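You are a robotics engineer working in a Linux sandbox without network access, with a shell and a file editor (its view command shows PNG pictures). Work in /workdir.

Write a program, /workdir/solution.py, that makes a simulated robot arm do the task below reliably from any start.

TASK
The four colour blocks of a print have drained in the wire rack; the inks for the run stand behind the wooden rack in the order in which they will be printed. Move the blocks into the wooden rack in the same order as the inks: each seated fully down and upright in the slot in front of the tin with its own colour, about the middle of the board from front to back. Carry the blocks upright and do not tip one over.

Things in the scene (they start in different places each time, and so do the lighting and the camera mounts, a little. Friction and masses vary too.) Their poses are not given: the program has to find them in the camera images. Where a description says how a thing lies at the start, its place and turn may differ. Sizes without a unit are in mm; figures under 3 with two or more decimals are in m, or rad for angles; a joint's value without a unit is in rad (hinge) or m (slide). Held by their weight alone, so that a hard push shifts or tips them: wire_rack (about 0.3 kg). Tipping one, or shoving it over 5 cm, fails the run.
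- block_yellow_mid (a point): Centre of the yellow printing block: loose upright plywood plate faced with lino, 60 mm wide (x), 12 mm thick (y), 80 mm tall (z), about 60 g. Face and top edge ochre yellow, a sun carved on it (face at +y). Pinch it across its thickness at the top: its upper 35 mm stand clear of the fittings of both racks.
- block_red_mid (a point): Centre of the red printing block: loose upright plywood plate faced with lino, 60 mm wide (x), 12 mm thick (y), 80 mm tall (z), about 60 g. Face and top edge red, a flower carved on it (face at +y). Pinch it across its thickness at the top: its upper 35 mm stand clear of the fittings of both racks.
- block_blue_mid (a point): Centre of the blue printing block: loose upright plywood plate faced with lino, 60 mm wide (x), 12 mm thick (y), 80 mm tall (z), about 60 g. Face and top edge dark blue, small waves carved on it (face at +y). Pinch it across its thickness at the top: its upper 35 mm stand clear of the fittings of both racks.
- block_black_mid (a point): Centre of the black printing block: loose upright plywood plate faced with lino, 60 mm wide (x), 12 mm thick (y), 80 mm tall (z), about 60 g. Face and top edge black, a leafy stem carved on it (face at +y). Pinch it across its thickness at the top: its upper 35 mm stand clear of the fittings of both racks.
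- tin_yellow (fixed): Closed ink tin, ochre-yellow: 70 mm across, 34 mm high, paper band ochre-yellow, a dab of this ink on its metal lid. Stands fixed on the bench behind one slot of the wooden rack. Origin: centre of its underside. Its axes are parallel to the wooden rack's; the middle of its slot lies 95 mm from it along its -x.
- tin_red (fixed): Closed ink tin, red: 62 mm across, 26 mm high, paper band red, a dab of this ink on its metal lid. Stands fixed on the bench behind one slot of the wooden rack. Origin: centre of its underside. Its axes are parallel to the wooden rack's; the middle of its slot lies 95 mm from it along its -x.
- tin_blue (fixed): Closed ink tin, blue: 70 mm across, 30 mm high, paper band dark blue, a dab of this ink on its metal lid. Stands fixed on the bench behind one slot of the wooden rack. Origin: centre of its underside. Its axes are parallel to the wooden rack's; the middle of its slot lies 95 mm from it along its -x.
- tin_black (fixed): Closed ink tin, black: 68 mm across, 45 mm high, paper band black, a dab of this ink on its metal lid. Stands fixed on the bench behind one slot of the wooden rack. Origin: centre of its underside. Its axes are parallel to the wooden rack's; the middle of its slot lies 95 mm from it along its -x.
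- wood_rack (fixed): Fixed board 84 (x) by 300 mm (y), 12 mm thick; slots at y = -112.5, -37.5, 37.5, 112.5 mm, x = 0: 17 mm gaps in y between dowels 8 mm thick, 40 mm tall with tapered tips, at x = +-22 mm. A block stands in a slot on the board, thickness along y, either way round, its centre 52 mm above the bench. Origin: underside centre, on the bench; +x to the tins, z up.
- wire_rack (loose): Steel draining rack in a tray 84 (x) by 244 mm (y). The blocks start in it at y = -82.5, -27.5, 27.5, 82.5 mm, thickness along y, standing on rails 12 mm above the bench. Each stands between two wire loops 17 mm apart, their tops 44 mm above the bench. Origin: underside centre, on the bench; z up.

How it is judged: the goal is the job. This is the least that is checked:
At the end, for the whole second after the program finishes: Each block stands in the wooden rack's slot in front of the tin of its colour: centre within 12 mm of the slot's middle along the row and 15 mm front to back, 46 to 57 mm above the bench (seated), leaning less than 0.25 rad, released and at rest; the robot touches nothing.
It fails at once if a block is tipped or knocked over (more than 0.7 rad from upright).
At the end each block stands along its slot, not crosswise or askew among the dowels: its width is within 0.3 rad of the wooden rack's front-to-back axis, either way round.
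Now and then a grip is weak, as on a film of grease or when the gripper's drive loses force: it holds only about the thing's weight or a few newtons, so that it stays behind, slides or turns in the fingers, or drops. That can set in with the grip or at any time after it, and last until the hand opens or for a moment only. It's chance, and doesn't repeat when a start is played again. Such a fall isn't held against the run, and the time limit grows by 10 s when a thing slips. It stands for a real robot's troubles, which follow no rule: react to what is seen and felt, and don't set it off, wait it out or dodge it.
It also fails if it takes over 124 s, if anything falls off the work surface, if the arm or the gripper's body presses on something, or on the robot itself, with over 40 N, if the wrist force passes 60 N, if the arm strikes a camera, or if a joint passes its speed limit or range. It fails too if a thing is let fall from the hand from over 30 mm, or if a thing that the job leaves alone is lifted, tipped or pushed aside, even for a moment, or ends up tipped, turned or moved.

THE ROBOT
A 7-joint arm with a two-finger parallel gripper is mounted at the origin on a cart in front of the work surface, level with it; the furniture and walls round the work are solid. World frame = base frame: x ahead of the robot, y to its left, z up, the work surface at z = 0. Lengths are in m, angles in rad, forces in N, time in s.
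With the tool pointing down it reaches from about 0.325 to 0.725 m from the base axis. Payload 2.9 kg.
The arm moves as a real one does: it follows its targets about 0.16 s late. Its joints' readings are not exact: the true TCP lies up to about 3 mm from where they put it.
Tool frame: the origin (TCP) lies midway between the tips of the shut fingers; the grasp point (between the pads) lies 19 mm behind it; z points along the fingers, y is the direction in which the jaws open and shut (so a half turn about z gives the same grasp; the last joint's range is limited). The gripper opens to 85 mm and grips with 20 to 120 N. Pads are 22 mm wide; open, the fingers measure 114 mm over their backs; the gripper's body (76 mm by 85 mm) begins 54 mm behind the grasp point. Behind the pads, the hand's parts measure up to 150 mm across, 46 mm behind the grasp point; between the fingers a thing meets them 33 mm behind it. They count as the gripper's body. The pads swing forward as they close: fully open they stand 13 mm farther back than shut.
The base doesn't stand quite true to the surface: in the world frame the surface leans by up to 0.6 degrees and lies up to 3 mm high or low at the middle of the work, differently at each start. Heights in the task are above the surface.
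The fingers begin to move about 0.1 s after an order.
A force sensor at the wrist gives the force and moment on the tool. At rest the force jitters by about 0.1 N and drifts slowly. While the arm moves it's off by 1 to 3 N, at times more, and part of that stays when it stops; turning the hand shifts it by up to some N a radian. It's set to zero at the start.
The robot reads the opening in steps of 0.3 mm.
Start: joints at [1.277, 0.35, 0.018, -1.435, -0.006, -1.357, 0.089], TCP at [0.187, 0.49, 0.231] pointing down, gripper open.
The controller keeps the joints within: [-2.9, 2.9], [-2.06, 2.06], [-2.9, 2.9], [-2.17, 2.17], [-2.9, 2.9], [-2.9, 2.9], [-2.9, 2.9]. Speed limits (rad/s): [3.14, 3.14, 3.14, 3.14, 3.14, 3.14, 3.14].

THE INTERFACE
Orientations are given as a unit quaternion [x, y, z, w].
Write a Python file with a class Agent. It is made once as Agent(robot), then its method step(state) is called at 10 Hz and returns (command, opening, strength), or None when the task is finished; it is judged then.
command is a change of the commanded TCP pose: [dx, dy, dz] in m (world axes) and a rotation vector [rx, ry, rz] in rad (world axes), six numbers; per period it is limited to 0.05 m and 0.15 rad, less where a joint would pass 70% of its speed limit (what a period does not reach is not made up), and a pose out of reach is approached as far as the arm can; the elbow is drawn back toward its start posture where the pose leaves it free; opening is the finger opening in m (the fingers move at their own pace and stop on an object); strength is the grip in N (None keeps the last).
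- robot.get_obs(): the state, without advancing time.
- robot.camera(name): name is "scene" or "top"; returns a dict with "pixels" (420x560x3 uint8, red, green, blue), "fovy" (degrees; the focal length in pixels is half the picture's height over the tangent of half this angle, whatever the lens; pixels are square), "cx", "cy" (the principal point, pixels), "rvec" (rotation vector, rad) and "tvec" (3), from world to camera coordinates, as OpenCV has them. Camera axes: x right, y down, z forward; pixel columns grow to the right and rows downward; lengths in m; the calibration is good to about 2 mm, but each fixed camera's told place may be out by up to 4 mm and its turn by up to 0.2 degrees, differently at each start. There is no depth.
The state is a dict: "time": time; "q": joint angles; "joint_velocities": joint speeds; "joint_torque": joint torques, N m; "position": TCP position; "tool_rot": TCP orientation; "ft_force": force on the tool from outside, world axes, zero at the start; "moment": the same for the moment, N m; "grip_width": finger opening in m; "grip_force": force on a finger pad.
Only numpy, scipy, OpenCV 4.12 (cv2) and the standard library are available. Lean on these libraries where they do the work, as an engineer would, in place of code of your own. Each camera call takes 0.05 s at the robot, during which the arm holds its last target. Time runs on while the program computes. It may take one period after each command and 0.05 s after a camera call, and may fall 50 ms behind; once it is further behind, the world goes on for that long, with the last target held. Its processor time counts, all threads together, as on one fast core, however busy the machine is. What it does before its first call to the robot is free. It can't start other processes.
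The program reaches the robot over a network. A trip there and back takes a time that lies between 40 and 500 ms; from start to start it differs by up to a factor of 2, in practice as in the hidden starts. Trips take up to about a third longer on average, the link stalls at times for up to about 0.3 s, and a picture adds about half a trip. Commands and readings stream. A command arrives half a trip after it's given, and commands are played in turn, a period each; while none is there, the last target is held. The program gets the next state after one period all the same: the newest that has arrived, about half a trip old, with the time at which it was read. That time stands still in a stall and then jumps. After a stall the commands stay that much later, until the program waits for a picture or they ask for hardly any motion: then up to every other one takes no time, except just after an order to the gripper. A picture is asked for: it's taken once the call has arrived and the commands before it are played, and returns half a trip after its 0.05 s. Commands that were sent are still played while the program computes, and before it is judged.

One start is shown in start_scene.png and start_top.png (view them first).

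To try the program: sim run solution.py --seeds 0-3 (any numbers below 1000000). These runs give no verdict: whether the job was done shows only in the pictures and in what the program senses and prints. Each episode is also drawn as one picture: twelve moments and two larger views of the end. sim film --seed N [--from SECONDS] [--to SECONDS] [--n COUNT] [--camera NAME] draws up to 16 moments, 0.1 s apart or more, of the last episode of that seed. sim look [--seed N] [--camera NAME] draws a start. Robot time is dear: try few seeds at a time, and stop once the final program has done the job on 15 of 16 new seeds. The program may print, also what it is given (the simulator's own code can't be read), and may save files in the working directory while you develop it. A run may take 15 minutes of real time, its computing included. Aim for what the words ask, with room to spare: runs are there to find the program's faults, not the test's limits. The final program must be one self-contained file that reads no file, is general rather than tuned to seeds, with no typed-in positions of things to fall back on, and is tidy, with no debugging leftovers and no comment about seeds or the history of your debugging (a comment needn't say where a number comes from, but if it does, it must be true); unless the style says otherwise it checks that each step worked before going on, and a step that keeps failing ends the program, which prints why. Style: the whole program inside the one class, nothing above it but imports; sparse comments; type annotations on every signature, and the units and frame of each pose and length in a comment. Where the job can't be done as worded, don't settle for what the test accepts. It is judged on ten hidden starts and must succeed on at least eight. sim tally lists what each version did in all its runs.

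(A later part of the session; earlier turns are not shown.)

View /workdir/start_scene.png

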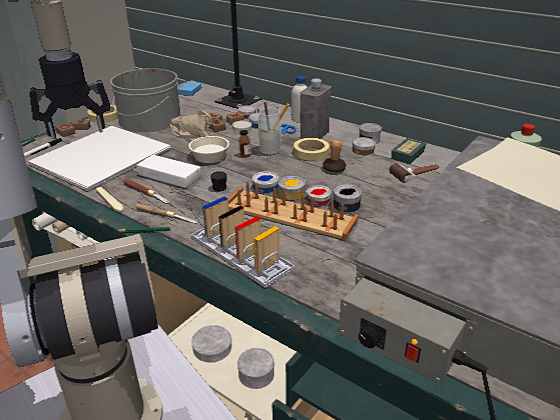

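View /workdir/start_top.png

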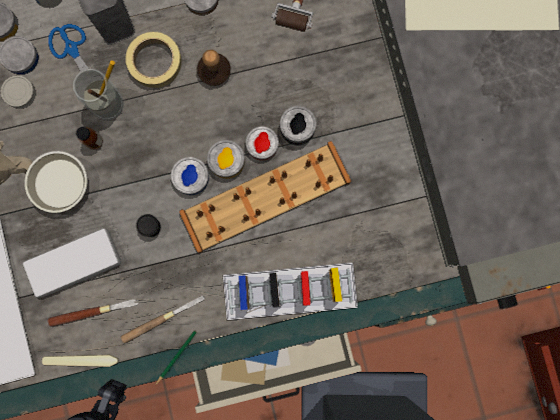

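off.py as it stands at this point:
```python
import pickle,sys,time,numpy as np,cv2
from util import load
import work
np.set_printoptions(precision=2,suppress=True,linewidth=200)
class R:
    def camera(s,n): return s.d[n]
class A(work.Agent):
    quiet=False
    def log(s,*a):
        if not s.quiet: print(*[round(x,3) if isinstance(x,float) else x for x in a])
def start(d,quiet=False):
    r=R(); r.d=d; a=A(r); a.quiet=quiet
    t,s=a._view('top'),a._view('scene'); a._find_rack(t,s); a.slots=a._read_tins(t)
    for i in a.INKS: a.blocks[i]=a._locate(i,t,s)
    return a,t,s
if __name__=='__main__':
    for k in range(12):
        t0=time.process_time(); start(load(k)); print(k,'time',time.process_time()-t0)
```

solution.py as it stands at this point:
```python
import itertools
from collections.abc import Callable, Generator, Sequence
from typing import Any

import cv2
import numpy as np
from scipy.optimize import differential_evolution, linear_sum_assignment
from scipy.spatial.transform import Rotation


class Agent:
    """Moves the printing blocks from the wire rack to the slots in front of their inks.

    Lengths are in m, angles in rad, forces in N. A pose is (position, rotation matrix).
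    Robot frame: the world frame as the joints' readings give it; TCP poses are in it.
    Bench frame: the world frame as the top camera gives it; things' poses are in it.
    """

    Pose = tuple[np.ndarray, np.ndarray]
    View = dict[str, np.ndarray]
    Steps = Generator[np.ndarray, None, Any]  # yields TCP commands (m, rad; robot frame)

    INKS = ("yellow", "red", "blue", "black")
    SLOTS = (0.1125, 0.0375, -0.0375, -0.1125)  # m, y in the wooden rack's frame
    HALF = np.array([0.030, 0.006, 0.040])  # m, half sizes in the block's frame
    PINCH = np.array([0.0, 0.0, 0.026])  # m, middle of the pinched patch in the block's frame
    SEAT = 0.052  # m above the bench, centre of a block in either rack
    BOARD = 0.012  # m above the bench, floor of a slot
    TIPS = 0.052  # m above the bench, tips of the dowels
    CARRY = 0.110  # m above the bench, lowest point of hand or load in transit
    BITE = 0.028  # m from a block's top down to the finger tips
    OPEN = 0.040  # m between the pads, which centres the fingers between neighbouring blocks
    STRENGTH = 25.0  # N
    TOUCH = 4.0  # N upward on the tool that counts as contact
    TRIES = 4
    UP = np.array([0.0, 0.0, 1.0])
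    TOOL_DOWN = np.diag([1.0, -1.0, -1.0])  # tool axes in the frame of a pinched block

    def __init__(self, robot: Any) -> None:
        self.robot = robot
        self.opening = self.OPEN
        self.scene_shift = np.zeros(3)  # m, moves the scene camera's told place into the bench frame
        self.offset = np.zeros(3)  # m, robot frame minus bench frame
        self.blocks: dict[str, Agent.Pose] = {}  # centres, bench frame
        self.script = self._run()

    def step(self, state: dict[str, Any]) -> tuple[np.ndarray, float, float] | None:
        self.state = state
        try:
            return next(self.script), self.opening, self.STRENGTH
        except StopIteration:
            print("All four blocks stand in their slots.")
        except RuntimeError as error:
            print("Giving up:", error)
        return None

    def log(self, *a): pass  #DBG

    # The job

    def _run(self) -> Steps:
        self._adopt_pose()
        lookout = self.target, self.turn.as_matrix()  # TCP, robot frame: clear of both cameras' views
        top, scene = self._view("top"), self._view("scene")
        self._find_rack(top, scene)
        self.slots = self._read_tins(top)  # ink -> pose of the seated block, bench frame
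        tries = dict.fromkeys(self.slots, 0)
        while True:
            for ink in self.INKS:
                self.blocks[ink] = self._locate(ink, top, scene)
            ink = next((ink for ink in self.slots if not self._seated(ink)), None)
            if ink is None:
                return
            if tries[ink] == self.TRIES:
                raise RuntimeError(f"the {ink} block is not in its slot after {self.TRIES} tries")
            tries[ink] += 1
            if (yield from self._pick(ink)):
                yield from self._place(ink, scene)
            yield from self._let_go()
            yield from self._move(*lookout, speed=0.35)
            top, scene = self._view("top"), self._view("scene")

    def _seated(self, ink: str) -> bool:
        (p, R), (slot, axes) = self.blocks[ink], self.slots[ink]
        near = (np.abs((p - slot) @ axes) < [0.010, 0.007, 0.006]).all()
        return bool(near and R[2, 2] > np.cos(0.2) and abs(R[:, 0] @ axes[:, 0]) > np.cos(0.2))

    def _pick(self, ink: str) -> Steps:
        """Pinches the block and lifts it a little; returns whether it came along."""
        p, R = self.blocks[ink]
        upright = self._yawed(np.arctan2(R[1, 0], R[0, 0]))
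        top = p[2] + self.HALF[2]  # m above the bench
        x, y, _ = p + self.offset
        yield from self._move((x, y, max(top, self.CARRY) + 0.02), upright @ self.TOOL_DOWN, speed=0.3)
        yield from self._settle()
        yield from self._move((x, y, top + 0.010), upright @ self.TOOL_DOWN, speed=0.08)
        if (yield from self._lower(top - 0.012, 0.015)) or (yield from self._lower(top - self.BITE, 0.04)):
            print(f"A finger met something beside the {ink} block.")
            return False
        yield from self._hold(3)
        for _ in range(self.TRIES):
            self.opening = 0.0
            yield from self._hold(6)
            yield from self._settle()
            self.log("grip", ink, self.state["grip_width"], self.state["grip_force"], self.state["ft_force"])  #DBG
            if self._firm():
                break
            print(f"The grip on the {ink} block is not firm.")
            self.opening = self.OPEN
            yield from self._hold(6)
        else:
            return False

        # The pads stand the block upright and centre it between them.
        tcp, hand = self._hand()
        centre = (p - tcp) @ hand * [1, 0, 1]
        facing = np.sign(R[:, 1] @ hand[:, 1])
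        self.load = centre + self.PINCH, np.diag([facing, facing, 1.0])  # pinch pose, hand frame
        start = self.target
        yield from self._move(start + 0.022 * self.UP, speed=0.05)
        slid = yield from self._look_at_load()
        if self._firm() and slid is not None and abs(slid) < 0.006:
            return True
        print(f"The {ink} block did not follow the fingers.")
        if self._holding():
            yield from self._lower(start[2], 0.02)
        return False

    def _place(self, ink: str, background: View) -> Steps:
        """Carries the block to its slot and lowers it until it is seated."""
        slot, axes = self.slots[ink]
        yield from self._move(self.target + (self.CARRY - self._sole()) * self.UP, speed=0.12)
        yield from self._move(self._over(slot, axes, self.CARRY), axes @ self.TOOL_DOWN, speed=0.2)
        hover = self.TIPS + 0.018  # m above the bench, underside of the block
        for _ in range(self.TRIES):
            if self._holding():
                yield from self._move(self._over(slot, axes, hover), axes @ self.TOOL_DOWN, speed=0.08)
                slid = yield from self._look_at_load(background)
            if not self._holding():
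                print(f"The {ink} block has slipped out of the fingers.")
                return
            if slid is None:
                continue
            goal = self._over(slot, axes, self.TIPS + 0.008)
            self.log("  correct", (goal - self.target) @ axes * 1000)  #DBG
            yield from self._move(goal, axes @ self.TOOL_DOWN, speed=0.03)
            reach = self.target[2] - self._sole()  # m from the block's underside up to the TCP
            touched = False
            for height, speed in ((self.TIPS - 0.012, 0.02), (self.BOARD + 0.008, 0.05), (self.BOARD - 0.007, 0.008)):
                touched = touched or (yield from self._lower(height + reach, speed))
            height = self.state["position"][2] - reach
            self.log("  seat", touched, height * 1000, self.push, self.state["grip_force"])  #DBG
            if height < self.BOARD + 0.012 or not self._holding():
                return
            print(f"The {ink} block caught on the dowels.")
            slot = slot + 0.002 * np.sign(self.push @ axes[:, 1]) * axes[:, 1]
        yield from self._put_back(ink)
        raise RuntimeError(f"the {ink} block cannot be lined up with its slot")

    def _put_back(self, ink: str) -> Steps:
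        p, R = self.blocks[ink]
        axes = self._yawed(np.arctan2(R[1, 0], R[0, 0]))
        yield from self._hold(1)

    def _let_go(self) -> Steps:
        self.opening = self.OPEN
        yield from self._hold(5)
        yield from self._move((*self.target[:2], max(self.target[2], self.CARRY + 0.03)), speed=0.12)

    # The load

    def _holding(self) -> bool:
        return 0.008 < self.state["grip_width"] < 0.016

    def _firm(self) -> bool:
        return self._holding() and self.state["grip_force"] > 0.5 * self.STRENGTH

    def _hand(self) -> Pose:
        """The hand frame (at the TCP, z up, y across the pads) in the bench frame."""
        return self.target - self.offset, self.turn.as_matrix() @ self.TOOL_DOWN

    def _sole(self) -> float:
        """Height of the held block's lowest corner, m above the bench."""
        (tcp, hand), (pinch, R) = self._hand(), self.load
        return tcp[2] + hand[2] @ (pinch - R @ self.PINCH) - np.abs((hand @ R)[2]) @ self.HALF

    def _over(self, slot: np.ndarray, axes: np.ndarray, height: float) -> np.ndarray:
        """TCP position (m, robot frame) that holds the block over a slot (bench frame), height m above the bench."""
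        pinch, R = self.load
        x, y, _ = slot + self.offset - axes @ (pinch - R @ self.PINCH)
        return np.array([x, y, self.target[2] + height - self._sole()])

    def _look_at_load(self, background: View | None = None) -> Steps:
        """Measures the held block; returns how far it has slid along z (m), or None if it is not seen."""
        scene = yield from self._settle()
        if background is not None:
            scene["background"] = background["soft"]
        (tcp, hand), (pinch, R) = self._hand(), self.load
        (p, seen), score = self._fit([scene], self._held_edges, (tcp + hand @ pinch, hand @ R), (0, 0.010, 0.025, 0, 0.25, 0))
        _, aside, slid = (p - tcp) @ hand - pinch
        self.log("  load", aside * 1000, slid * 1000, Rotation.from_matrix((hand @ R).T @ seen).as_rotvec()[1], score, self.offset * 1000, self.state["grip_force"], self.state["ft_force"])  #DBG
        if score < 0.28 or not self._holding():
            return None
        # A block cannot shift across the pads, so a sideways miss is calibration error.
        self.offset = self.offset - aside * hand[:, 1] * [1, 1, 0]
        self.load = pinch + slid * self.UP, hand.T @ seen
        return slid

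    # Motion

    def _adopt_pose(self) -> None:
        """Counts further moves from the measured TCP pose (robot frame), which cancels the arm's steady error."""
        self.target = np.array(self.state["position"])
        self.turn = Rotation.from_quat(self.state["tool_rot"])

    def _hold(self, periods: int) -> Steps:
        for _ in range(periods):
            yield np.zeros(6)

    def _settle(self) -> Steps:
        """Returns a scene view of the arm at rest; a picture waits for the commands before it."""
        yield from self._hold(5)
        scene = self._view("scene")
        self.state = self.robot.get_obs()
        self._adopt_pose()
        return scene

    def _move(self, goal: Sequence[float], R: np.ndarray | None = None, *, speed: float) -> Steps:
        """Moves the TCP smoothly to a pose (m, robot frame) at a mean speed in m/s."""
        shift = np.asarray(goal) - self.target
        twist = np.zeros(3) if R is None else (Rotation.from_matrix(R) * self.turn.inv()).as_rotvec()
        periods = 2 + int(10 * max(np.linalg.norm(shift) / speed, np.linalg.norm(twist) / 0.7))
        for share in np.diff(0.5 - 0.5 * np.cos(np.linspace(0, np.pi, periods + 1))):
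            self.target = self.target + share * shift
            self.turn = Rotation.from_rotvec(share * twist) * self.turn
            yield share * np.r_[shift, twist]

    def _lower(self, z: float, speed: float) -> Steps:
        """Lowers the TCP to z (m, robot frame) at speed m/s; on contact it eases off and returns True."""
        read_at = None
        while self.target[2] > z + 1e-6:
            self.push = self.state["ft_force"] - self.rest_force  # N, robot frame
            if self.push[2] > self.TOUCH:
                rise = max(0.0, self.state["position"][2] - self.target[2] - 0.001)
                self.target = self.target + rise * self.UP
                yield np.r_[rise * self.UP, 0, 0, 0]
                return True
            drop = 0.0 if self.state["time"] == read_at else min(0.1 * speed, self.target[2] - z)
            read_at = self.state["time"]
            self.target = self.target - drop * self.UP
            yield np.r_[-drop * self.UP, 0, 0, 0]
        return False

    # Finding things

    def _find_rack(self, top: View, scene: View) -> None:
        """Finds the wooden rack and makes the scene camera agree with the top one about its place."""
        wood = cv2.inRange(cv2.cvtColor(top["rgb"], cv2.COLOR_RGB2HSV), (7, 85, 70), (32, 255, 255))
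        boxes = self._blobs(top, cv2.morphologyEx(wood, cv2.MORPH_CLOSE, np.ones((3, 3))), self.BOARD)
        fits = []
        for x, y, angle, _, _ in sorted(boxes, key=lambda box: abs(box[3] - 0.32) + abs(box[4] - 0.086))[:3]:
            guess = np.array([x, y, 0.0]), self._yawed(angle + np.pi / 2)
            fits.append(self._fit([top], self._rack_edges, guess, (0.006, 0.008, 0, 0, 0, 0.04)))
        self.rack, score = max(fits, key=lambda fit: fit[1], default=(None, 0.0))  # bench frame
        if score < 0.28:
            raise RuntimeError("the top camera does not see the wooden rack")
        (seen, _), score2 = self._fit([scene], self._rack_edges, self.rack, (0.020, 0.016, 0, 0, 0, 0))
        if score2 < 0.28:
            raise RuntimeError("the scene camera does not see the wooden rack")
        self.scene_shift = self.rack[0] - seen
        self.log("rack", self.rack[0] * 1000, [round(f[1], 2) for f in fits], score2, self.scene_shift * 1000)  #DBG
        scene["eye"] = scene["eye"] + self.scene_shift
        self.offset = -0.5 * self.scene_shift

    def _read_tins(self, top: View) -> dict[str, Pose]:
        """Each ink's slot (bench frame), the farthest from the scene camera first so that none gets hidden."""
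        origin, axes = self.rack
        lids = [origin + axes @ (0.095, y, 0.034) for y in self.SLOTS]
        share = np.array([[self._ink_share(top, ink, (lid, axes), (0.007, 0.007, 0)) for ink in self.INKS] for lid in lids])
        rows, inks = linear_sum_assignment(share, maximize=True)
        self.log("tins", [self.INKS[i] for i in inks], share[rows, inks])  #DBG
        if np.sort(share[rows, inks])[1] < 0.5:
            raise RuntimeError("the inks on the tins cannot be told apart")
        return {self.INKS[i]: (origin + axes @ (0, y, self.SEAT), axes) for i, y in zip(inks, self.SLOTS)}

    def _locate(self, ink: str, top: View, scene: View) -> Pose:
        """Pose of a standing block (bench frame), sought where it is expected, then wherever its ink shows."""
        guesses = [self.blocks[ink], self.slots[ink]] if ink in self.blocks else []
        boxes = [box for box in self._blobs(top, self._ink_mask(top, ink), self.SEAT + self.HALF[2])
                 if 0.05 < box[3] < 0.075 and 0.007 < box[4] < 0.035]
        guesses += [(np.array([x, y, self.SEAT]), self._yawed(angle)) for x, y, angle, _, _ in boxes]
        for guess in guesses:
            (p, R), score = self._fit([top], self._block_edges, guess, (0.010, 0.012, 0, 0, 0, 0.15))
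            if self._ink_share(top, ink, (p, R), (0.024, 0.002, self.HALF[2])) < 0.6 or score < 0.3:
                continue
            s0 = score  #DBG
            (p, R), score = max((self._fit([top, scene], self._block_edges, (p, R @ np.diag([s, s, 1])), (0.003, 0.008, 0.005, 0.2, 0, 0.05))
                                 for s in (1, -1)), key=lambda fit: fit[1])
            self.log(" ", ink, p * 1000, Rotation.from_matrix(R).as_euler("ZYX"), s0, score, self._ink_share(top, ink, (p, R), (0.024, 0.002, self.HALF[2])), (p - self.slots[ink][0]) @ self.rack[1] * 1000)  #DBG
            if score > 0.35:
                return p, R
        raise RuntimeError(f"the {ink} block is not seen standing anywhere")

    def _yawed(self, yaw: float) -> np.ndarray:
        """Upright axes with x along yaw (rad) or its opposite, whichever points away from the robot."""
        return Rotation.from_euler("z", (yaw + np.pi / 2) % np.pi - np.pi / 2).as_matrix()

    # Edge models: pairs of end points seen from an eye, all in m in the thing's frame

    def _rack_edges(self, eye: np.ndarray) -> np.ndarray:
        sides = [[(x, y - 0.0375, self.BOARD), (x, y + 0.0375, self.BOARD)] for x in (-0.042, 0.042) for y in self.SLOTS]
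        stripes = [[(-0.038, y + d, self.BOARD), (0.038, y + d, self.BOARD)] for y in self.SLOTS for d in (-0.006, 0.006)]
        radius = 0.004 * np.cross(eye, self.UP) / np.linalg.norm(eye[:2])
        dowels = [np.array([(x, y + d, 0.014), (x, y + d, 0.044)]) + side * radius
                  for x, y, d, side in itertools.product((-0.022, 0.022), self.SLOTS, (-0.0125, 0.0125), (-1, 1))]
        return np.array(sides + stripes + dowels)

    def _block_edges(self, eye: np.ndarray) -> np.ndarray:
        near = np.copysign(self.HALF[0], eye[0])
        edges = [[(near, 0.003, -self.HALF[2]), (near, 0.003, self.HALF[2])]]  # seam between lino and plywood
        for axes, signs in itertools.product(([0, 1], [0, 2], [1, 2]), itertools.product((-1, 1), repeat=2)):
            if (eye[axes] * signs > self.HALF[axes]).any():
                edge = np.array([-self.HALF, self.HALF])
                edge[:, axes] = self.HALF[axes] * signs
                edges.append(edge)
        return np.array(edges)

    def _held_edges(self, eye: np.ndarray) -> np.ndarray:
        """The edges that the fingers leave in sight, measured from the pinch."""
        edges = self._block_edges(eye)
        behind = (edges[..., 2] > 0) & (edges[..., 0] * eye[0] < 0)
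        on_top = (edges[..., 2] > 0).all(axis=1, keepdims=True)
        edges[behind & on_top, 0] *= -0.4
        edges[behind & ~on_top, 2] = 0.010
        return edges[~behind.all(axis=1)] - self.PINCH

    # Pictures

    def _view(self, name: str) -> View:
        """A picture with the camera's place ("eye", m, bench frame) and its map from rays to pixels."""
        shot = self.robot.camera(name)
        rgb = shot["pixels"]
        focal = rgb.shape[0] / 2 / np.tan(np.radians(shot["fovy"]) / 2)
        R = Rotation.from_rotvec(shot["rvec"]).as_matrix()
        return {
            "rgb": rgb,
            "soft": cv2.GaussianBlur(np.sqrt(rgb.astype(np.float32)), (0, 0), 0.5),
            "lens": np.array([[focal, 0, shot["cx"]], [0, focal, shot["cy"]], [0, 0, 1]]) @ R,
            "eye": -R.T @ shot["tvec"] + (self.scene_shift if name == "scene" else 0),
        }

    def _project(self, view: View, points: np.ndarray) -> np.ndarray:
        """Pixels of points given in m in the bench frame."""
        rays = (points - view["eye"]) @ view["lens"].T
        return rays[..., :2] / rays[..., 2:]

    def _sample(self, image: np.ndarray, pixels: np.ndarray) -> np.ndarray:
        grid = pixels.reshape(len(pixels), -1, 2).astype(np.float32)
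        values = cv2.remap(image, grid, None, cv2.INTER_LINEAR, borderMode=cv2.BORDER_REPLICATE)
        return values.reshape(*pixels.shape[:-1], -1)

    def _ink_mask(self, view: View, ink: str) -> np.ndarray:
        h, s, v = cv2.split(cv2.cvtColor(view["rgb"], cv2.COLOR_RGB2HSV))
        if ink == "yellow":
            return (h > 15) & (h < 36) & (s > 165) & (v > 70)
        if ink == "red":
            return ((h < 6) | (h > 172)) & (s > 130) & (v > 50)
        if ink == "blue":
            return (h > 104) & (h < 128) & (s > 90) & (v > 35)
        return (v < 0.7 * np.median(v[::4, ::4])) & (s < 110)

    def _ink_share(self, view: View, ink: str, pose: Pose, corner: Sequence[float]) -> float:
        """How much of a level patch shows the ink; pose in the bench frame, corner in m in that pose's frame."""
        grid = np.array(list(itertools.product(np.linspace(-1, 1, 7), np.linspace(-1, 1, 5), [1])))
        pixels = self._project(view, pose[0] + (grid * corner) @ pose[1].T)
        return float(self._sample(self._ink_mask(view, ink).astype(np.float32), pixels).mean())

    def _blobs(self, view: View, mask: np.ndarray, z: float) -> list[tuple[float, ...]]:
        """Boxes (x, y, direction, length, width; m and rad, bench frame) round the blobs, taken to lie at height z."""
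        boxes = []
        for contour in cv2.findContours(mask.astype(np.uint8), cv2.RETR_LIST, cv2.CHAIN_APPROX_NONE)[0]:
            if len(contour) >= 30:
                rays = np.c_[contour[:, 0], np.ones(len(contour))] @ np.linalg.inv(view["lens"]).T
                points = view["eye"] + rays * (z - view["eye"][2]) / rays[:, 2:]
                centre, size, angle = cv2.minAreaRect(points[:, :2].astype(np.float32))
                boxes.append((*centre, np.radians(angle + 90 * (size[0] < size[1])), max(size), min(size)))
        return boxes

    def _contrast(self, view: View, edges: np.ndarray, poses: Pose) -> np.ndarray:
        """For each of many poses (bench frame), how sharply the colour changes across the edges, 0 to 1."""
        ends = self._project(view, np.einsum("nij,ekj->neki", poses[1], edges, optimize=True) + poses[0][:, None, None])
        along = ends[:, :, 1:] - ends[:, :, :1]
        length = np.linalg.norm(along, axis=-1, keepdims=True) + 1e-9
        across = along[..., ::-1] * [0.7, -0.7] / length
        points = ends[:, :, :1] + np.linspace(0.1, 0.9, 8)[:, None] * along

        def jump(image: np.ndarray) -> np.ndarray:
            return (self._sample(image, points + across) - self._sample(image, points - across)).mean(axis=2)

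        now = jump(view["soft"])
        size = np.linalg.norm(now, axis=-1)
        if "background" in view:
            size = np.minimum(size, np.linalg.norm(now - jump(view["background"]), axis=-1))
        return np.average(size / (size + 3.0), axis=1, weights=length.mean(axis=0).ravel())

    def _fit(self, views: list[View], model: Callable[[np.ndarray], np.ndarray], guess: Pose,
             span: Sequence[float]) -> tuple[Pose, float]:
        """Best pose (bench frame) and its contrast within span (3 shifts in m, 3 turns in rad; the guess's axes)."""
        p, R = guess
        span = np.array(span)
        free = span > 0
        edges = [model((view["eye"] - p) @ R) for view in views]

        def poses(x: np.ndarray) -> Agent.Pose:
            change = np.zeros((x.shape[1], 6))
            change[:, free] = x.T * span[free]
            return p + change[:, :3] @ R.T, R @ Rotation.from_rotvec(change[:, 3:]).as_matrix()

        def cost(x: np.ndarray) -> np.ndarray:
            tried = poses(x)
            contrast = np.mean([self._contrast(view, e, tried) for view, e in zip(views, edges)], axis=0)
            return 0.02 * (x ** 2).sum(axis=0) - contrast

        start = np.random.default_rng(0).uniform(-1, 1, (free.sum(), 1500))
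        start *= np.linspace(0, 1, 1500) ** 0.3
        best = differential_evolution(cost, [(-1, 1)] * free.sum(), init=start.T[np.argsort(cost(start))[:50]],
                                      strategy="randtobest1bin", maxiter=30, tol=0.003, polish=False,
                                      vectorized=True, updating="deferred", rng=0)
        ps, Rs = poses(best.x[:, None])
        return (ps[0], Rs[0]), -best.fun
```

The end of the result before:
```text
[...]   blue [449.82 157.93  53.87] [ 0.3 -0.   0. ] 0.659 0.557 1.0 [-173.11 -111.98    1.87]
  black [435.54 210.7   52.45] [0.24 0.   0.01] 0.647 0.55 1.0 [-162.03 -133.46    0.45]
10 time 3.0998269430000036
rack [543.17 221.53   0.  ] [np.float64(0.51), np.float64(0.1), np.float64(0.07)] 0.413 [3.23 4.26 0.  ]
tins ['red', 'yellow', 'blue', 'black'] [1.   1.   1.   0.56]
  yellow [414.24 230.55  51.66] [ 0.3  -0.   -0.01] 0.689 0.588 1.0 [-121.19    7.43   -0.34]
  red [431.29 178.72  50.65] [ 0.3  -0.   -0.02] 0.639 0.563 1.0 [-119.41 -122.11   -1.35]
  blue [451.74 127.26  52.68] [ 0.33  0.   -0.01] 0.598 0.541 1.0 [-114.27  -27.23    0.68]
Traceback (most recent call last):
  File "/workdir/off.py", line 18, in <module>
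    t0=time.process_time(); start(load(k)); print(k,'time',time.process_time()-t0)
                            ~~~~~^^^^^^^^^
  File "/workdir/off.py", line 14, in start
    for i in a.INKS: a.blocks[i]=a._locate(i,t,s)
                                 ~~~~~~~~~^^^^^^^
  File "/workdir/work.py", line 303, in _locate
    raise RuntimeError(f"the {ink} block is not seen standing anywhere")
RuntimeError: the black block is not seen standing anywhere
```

```bash
cd /workdir; python3 - <<'E'
s=open('work.py').read()
s=s.replace("return (v < 0.7 * np.median(v[::4, ::4])) & (s < 110)","return (v < 0.7 * np.median(v[::4, ::4])) & (v * (s / 255) < 15)")
old=s[s.index("        ends = self._project(view, np.einsum"):s.index("        now = jump(")]
new='''        corners = edges.reshape(-1, 3) @ poses[1].transpose(0, 2, 1) + poses[0][:, None]
        first, last = self._project(view, corners).reshape(len(corners), -1, 2, 2).transpose(2, 0, 1, 3)
        length = np.linalg.norm(last - first, axis=-1, keepdims=True) + 1e-9
        across = ((last - first)[..., ::-1] * [0.7, -0.7] / length).astype(np.float32)
        points = np.linspace(0.9 * first + 0.1 * last, 0.1 * first + 0.9 * last, 8, dtype=np.float32)

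        def jump(image: np.ndarray) -> np.ndarray:
            return (self._sample(image, points + across) - self._sample(image, points - across)).mean(axis=0)

'''
s=s.replace(old,new)
s=s.replace("grid = pixels.reshape(len(pixels), -1, 2).astype(np.float32)","grid = pixels.reshape(-1, *pixels.shape[-2:]).astype(np.float32, copy=False)")
s=s.replace("1500","1000")
open('work.py','w').write(s)
E
cat > prof.py <<'E'
from off import *
import cProfile,pstats
cProfile.run("start(load(0),True)","/tmp/p"); pstats.Stats("/tmp/p").sort_stats('tottime').print_stats(10)
ys=np.arange(-9,10,1.)
P={}
for k in range(12):
    a,t,s=start(load(k),True)
    for ink,(p,R) in a.blocks.items():
        R=a._yawed(np.arctan2(R[1,0],R[0,0]))
        pts=np.array([[(-.03,y/1000,z) for z in np.linspace(-.03,.03,30)] for y in ys])
        P.setdefault(ink,[]).append(a._sample(s['rgb'].astype(np.float32),a._project(s,pts@R.T+p)).mean(1))
print(ys)
for ink in P: print(ink); print(np.mean(P[ink],0).T.astype(int))
E
OMP_NUM_THREADS=1 python3 prof.py | grep -v '^$'
```

```text
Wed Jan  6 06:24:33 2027    /tmp/p
         136120 function calls (136086 primitive calls) in 1.116 seconds
   Ordered by: internal time
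   List reduced from 265 to 10 due to restriction <10>
   ncalls  tottime  percall  cumtime  percall filename:lineno(function)
      388    0.158    0.000    0.658    0.002 /workdir/work.py:390(_contrast)
      801    0.144    0.000    0.144    0.000 {remap}
     5378    0.078    0.000    0.078    0.000 {method 'reduce' of 'numpy.ufunc' objects}
      413    0.067    0.000    0.067    0.000 /workdir/work.py:353(_project)
      388    0.037    0.000    0.212    0.001 /workdir/work.py:398(jump)
      270    0.031    0.000    0.031    0.000 /workdir/work.py:415(poses)
     1848    0.031    0.000    0.031    0.000 {method 'astype' of 'numpy.ndarray' objects}
Traceback (most recent call last):
  File "/workdir/prof.py", line 7, in <module>
    a,t,s=start(load(k),True)
          ~~~~~^^^^^^^^^^^^^^
  File "/workdir/off.py", line 14, in start
    for i in a.INKS: a.blocks[i]=a._locate(i,t,s)
                                 ~~~~~~~~~^^^^^^^
  File "/workdir/work.py", line 303, in _locate
    raise RuntimeError(f"the {ink} block is not seen standing anywhere")
RuntimeError: the blue block is not seen standing anywhere
```

```bash
cd /workdir; cat > p2.py <<'E'
from off import *
for k in range(12):
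    r=R(); r.d=load(k); a=A(r); a.quiet=True
    t,s=a._view('top'),a._view('scene'); a._find_rack(t,s); a.slots=a._read_tins(t)
    for ink in a.INKS:
        try: a._locate(ink,t,s)
        except RuntimeError:
            print(k,ink)
            for b in a._blobs(t,a._ink_mask(t,ink),.092):
                if np.hypot(b[0]-.42,b[1]-.2)<.15:
                    g=(np.array([b[0],b[1],.052]),a._yawed(b[2]))
                    (p,Rr),sc=a._fit([t],a._block_edges,g,(0.010, 0.012, 0, 0, 0, 0.15))
                    print(np.array(b)*1000,p*1000,sc,a._ink_share(t,ink,(p,Rr),(.024,.002,.04)))
E
OMP_NUM_THREADS=1 python3 p2.py
```

```text
1 blue
[366.26 259.93 644.72  59.91  12.38] [374.81 253.25  52.  ] 0.5475826013314464 0.0003348214377183467
```

```bash
cd /workdir; python3 - <<'E'
s=open('work.py').read()
old=s[s.index("    def _locate"):s.index("    def _yawed")]
new='''    def _locate(self, ink: str, top: View, scene: View) -> Pose:
        """Pose of a standing block (bench frame), sought where it is expected, then wherever its ink shows."""
        mask = self._ink_mask(top, ink)
        guesses = [self.slots[ink], self.blocks[ink]] if ink in self.blocks else []
        guesses += [(np.array([x, y, self.SEAT]), self._yawed(angle))
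                    for x, y, angle, length, width in self._blobs(top, mask, self.SEAT + self.HALF[2])
                    if 0.05 < length < 0.075 and 0.007 < width < 0.035]

        def inked(poses: Agent.Pose) -> np.ndarray:
            return self._share(top, mask, poses, (0.024, 0.003, self.HALF[2]))

        for guess in guesses:
            if self._share(top, mask, guess, (0.03, 0.015, self.HALF[2])) < 0.1:
                continue
            (p, R), score = self._fit([top], self._block_edges, guess, (0.010, 0.012, 0, 0, 0, 0.15), inked)
            if score < 0.35 or inked((p, R)) < 0.6:
                continue
            s0 = score  #DBG
            ways = [(p, R), (p, R * [-1, -1, 1])]
            fits = [self._fit([top, scene], self._block_edges, way, (0.003, 0.008, 0.005, 0.2, 0, 0.05), inked) for way in ways]
            pose, score = max(fits, key=lambda fit: fit[1])
            self.log(" ", ink, pose[0] * 1000, Rotation.from_matrix(pose[1]).as_euler("ZYX"), s0, np.array([f[1] for f in fits]), inked(pose), (pose[0] - self.slots[ink][0]) @ self.rack[1] * 1000)  #DBG
            if score > 0.38:
                return pose
        raise RuntimeError(f"the {ink} block is not seen standing anywhere")

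'''
s=s.replace(old,new)
old=s[s.index("    def _ink_share"):s.index("    def _blobs")]
new='''    def _share(self, view: View, mask: np.ndarray, poses: Pose, corner: Sequence[float]) -> np.ndarray:
        """How much of a patch the mask covers; poses in the bench frame, the patch's corner in m in theirs."""
        grid = np.array(list(itertools.product(np.linspace(-1, 1, 5), (-1, 0, 1), [1]))) * corner
        pixels = self._project(view, grid @ poses[1].swapaxes(-1, -2) + poses[0][..., None, :])
        return self._sample(mask.astype(np.float32), pixels).mean(axis=(-2, -1))

'''
s=s.replace(old,new)
s=s.replace('''        lids = [origin + axes @ (0.095, y, 0.034) for y in self.SLOTS]
        share = np.array([[self._ink_share(top, ink, (lid, axes), (0.007, 0.007, 0)) for ink in self.INKS] for lid in lids])
''','''        lids = np.array([origin + axes @ (0.095, y, 0.034) for y in self.SLOTS]), axes
        share = np.array([self._share(top, self._ink_mask(top, ink), lids, (0.007, 0.007, 0)) for ink in self.INKS]).T
''')
s=s.replace('''             span: Sequence[float]) -> tuple[Pose, float]:
        """Best pose (bench frame) and its contrast within span (3 shifts in m, 3 turns in rad; the guess's axes)."""''','''             span: Sequence[float], cue: Callable[[Pose], np.ndarray] | None = None) -> tuple[Pose, float]:
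        """Best pose (bench frame) and its score within span (3 shifts in m, 3 turns in rad; the guess's axes).

        A cue rates poses from 0 to 1 by other evidence than edges.
        """''')
s=s.replace("            return 0.02 * (x ** 2).sum(axis=0) - contrast","            doubt = 0.0 if cue is None else 0.2 * np.maximum(0.9 - cue(tried), 0.0)\n            return 0.02 * (x ** 2).sum(axis=0) + doubt - contrast")
open('work.py','w').write(s)
E
OMP_NUM_THREADS=1 python3 off.py | grep -v rack | cut -c1-110;  OMP_NUM_THREADS=1 python3 prof.py | tail -17
```

```text
tins ['yellow', 'blue', 'red', 'black'] [1. 1. 1. 1.]
  yellow [403.37 307.3   52.85] [ 0.1  -0.    0.03] 0.671 [0.58 0.57] 1.0 [-116.83   83.78    0.85]
  red [400.89 252.14  53.52] [ 0.09 -0.    0.03] 0.658 [0.59 0.58] 1.0 [-145.74  186.72    1.52]
  blue [415.96 140.86  53.09] [ 0.08 -0.   -0.01] 0.651 [0.59 0.59] 1.0 [-186.48    7.08    1.09]
  black [408.97 197.75  52.28] [-3.02  0.    0.02] 0.637 [0.59 0.59] 1.0 [-165.03  210.23    0.28]
0 time 1.30011901
tins ['blue', 'red', 'black', 'yellow'] [1. 1. 1. 1.]
  yellow [403.05 218.05  49.76] [ 0.64 -0.   -0.01] 0.603 [0.55 0.52] 1.0 [-150.61  152.37   -2.24]
  red [437.9  175.75  49.81] [0.67 0.   0.01] 0.644 [0.54 0.52] 1.0 [-136.12  -50.48   -2.19]
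  blue [366.49 259.17  48.44] [ 0.64 -0.   -0.03] 0.544 [0.49 0.47] 1.0 [-167.15  -20.14   -3.56]
  black [218.37 233.86  51.66] [ 1.85 -0.   -0.03] 0.442 [0.29 0.3 ] 0.64889324 [-312.65  167.36   -0.34]
  black [475.54 133.16  50.78] [ 0.67  0.   -0.01] 0.705 [0.61 0.58] 0.9968099 [-119.2   -29.75   -1.22]
1 time 1.786586545
tins ['black', 'yellow', 'blue', 'red'] [1. 1. 1. 1.]
  yellow [397.98 227.51  52.51] [-2.96  0.    0.01] 0.692 [0.54 0.55] 1.0 [-146.16    7.99    0.51]
  red [418.02 119.89  52.28] [0.19 0.   0.  ] 0.644 [0.54 0.54] 1.0 [-156.75   49.04    0.28]
  blue [375.38 279.12  54.1 ] [0.21 0.   0.03] 0.524 [0.48 0.48] 1.0 [-153.54  138.84    2.1 ]
  black [410.71 172.56  53.07] [ 0.23 -0.    0.01] 0.675 [0.55 0.54] 1.0 [-149.16 -123.34    1.07]
2 time 1.3749619590000002
tins ['black', 'yellow', 'blue', 'red'] [1. 1. 1. 1.]
  yellow [397.97 223.62  52.29] [0.66 0.   0.  ] 0.713 [0.6  0.58] 1.0 [-167.74   74.59    0.29]
  red [429.17 177.4   51.44] [ 0.72 -0.    0.  ] 0.627 [0.55 0.53] 1.0 [-151.62  171.2    -0.56]
  blue [357.05 261.68  50.47] [0.67 0.   0.02] 0.557 [0.52 0.5 ] 1.0 [-195.56  198.05   -1.53]
  black [462.84 134.45  50.9 ] [ 0.68 -0.    0.  ] 0.601 [0.56 0.53] 1.0 [-132.17 -104.79   -1.1 ]
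3 time 1.3508851710000007
tins ['blue', 'black', 'yellow', 'red'] [1. 1. 1. 1.]
  yellow [390.88 250.37  53.18] [ 0.58 -0.    0.01] 0.682 [0.58 0.58] 1.0 [-166.79  142.21    1.18]
  red [449.54 156.32  53.68] [ 0.59  0.   -0.  ] 0.688 [0.58 0.57] 1.0 [-138.03  110.16    1.68]
  blue [423.92 205.57  53.57] [ 0.59 -0.    0.01] 0.588 [0.54 0.52] 0.9994792 [-148.21  -60.26    1.57]
  black [215.53 244.56  52.  ] [-1.32  0.    0.  ] 0.419 [0.25 0.25] 0.6577474 [-336.25  112.65   -0.  ]
  black [483.88 112.12  52.7 ] [ 0.58 -0.   -0.01] 0.694 [0.6  0.58] 0.98046875 [-118.03  -92.12    0.7 ]
4 time 1.4953447140000007
tins ['yellow', 'black', 'blue', 'red'] [1. 1. 1. 1.]
  yellow [439.45 225.74  52.38] [ 0.27 -0.   -0.  ] 0.627 [0.57 0.55] 1.0 [-127.08  -25.76    0.38]
  red [452.77 173.01  51.53] [0.3 0.  0. ] 0.674 [0.62 0.6 ] 1.0 [-132.45  145.12   -0.47]
  blue [469.09 121.64  52.37] [ 0.26 -0.   -0.  ] 0.65 [0.6  0.57] 1.0 [-134.55   16.27    0.37]
  black [481.28  66.81  51.25] [ 0.26  0.   -0.03] 0.66 [0.62 0.6 ] 1.0 [-141.7  -114.45   -0.75]
5 time 1.4827080230000007
tins ['blue', 'yellow', 'red', 'black'] [1. 1. 1. 1.]
  yellow [453.39  79.37  53.43] [ 0.03 -0.   -0.01] 0.559 [0.53 0.52] 1.0 [-171.05 -126.51    1.43]
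  red [452.38 133.88  52.8 ] [0.03 0.   0.01] 0.601 [0.54 0.53] 1.0 [-152.19   -0.36    0.8 ]
  blue [463.4   22.64  52.72] [ 0.02  0.   -0.01] 0.595 [0.54 0.53] 1.0 [-182.32 -258.01    0.72]
  black [457.86 189.02  52.81] [ 0.01 -0.   -0.01] 0.637 [0.58 0.57] 1.0 [-127.06  124.02    0.81]
6 time 1.697008812
tins ['red', 'black', 'yellow', 'blue'] [1. 1. 1. 1.]
  yellow [515.91  36.34  51.7 ] [0.51 0.   0.01] 0.66 [0.56 0.55] 1.0 [-123.99 -106.2    -0.3 ]
  red [462.85 131.18  51.68] [ 0.55  0.   -0.02] 0.689 [0.56 0.56] 1.0 [-142.87 -149.18   -0.32]
  blue [426.55 173.95  51.81] [0.55 0.   0.01] 0.655 [0.56 0.54] 1.0 [-163.07  128.16   -0.19]
  black [223.86 239.5   52.75] [ 1.79 -0.   -0.02] 0.414 [0.25 0.25] 0.63183594 [-332.88  106.77    0.75]
  black [483.4   78.06  49.94] [ 0.5   0.   -0.03] 0.671 [0.55 0.53] 1.0 [-140.96 -131.1    -2.06]
7 time 1.835096356000001
tins ['yellow', 'red', 'black', 'blue'] [1. 1. 1. 1.]
  yellow [420.92 152.83  53.34] [-2.55  0.   -0.01] 0.593 [0.5 0.5] 1.0 [-182.81 -114.5     1.34]
  red [451.66 106.43  52.69] [ 0.64 -0.    0.  ] 0.626 [0.53 0.51] 1.0 [-168.05  -93.17    0.69]
  blue [488.2   64.02  52.23] [ 0.63  0.   -0.01] 0.634 [0.55 0.53] 1.0 [-146.53    5.15    0.23]
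  black [208.72 243.8   52.74] [ 1.82 -0.    0.13] 0.412 [0.26 0.26] 0.6502604 [-356.14  188.02    0.74]
  black [517.31  17.23  51.91] [ 0.64  0.   -0.02] 0.573 [0.55 0.53] 0.9999349 [-133.44 -123.37   -0.09]
8 time 1.7622076040000003
tins ['red', 'blue', 'black', 'yellow'] [1. 1. 1. 1.]
  yellow [445.18 228.78  52.24] [ 0.5 -0.  -0. ] 0.626 [0.57 0.55] 1.0 [-129.5   191.29    0.24]
  red [527.71  84.39  51.32] [ 0.52 -0.   -0.02] 0.67 [0.6  0.58] 1.0 [-120.3  -199.76   -0.68]
  blue [474.79 181.4   52.5 ] [ 0.55 -0.   -0.01] 0.661 [0.57 0.55] 1.0 [-124.22  -14.32    0.5 ]
  black [499.97 131.92  50.47] [ 0.55  0.   -0.03] 0.677 [0.63 0.6 ] 0.99746096 [-123.84    5.16   -1.53]
9 time 1.550718787000001
tins ['black', 'blue', 'red', 'yellow'] [1. 1. 1. 1.]
  yellow [420.98 265.1   52.58] [0.26 0.   0.01] 0.612 [0.55 0.54] 1.0 [-150.53  146.68    0.58]
  red [413.06 318.85  53.23] [0.26 0.   0.01] 0.592 [0.53 0.51] 1.0 [-133.31  123.21    1.23]
  blue [449.94 157.78  53.42] [ 0.29 -0.    0.  ] 0.659 [0.56 0.54] 1.0 [-173.17 -112.14    1.42]
  black [435.44 210.62  52.61] [0.24 0.   0.01] 0.647 [0.55 0.54] 1.0 [-162.24 -133.45    0.61]
10 time 1.5531909479999975
tins ['red', 'yellow', 'blue', 'black'] [1. 1. 1. 1.]
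  yellow [414.43 230.53  51.03] [ 0.29 -0.   -0.01] 0.689 [0.59 0.57] 1.0 [-120.84    7.29   -0.97]
  red [431.51 179.27  50.69] [ 0.3  -0.   -0.01] 0.64 [0.56 0.55] 0.9984375 [-118.86 -121.71   -1.31]
  blue [451.51 127.2   52.55] [ 0.32  0.   -0.01] 0.598 [0.54 0.52] 1.0 [-114.31  -27.3     0.55]
  black [401.29 283.8   51.12] [0.29 0.   0.02] 0.711 [0.62 0.61] 0.99921876 [-118.47  212.11   -0.88]
11 time 1.2075926320000008
[-9. -8. -7. -6. -5. -4. -3. -2. -1.  0.  1.  2.  3.  4.  5.  6.  7.  8.  9.]
yellow
[[116 118 120 121 118 115 113 115 121 127 130 129 127 129 134 140 145 148 149]
 [ 97  98  99  98  93  87  84  85  89  93  94  93  94 100 112 125 135 140 142]
 [ 69  70  71  70  66  60  55  53  51  46  38  35  43  62  84 107 125 134 139]]
red
[[116 117 118 119 119 116 114 114 115 117 117 114 111 113 119 128 138 146 150]
 [ 97  97  97  97  94  88  82  79  77  72  65  56  54  63  81 103 124 138 144]
 [ 71  70  69  68  65  60  55  53  52  51  48  45  48  59  79 100 120 134 140]]
blue
[[116 118 120 121 121 119 115 111 106  96  83  70  61  61  80 106 128 145 156]
 [ 97  98  99  99  96  92  87  82  79  76  71  66  61  64  82 105 125 140 149]
 [ 72  71  71  70  67  62  59  58  60  66  72  77  81  88 101 117 130 140 145]]
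black
[[118 118 119 121 121 120 116 110 103  96  86  73  60  55  71  94 115 133 145]
 [ 99  98  98  98  97  93  88  81  76  73  68  61  52  50  67  89 110 127 138]
 [ 75  72  71  70  68  64  60  54  51  50  49  47  45  47  64  87 108 125 136]]
```

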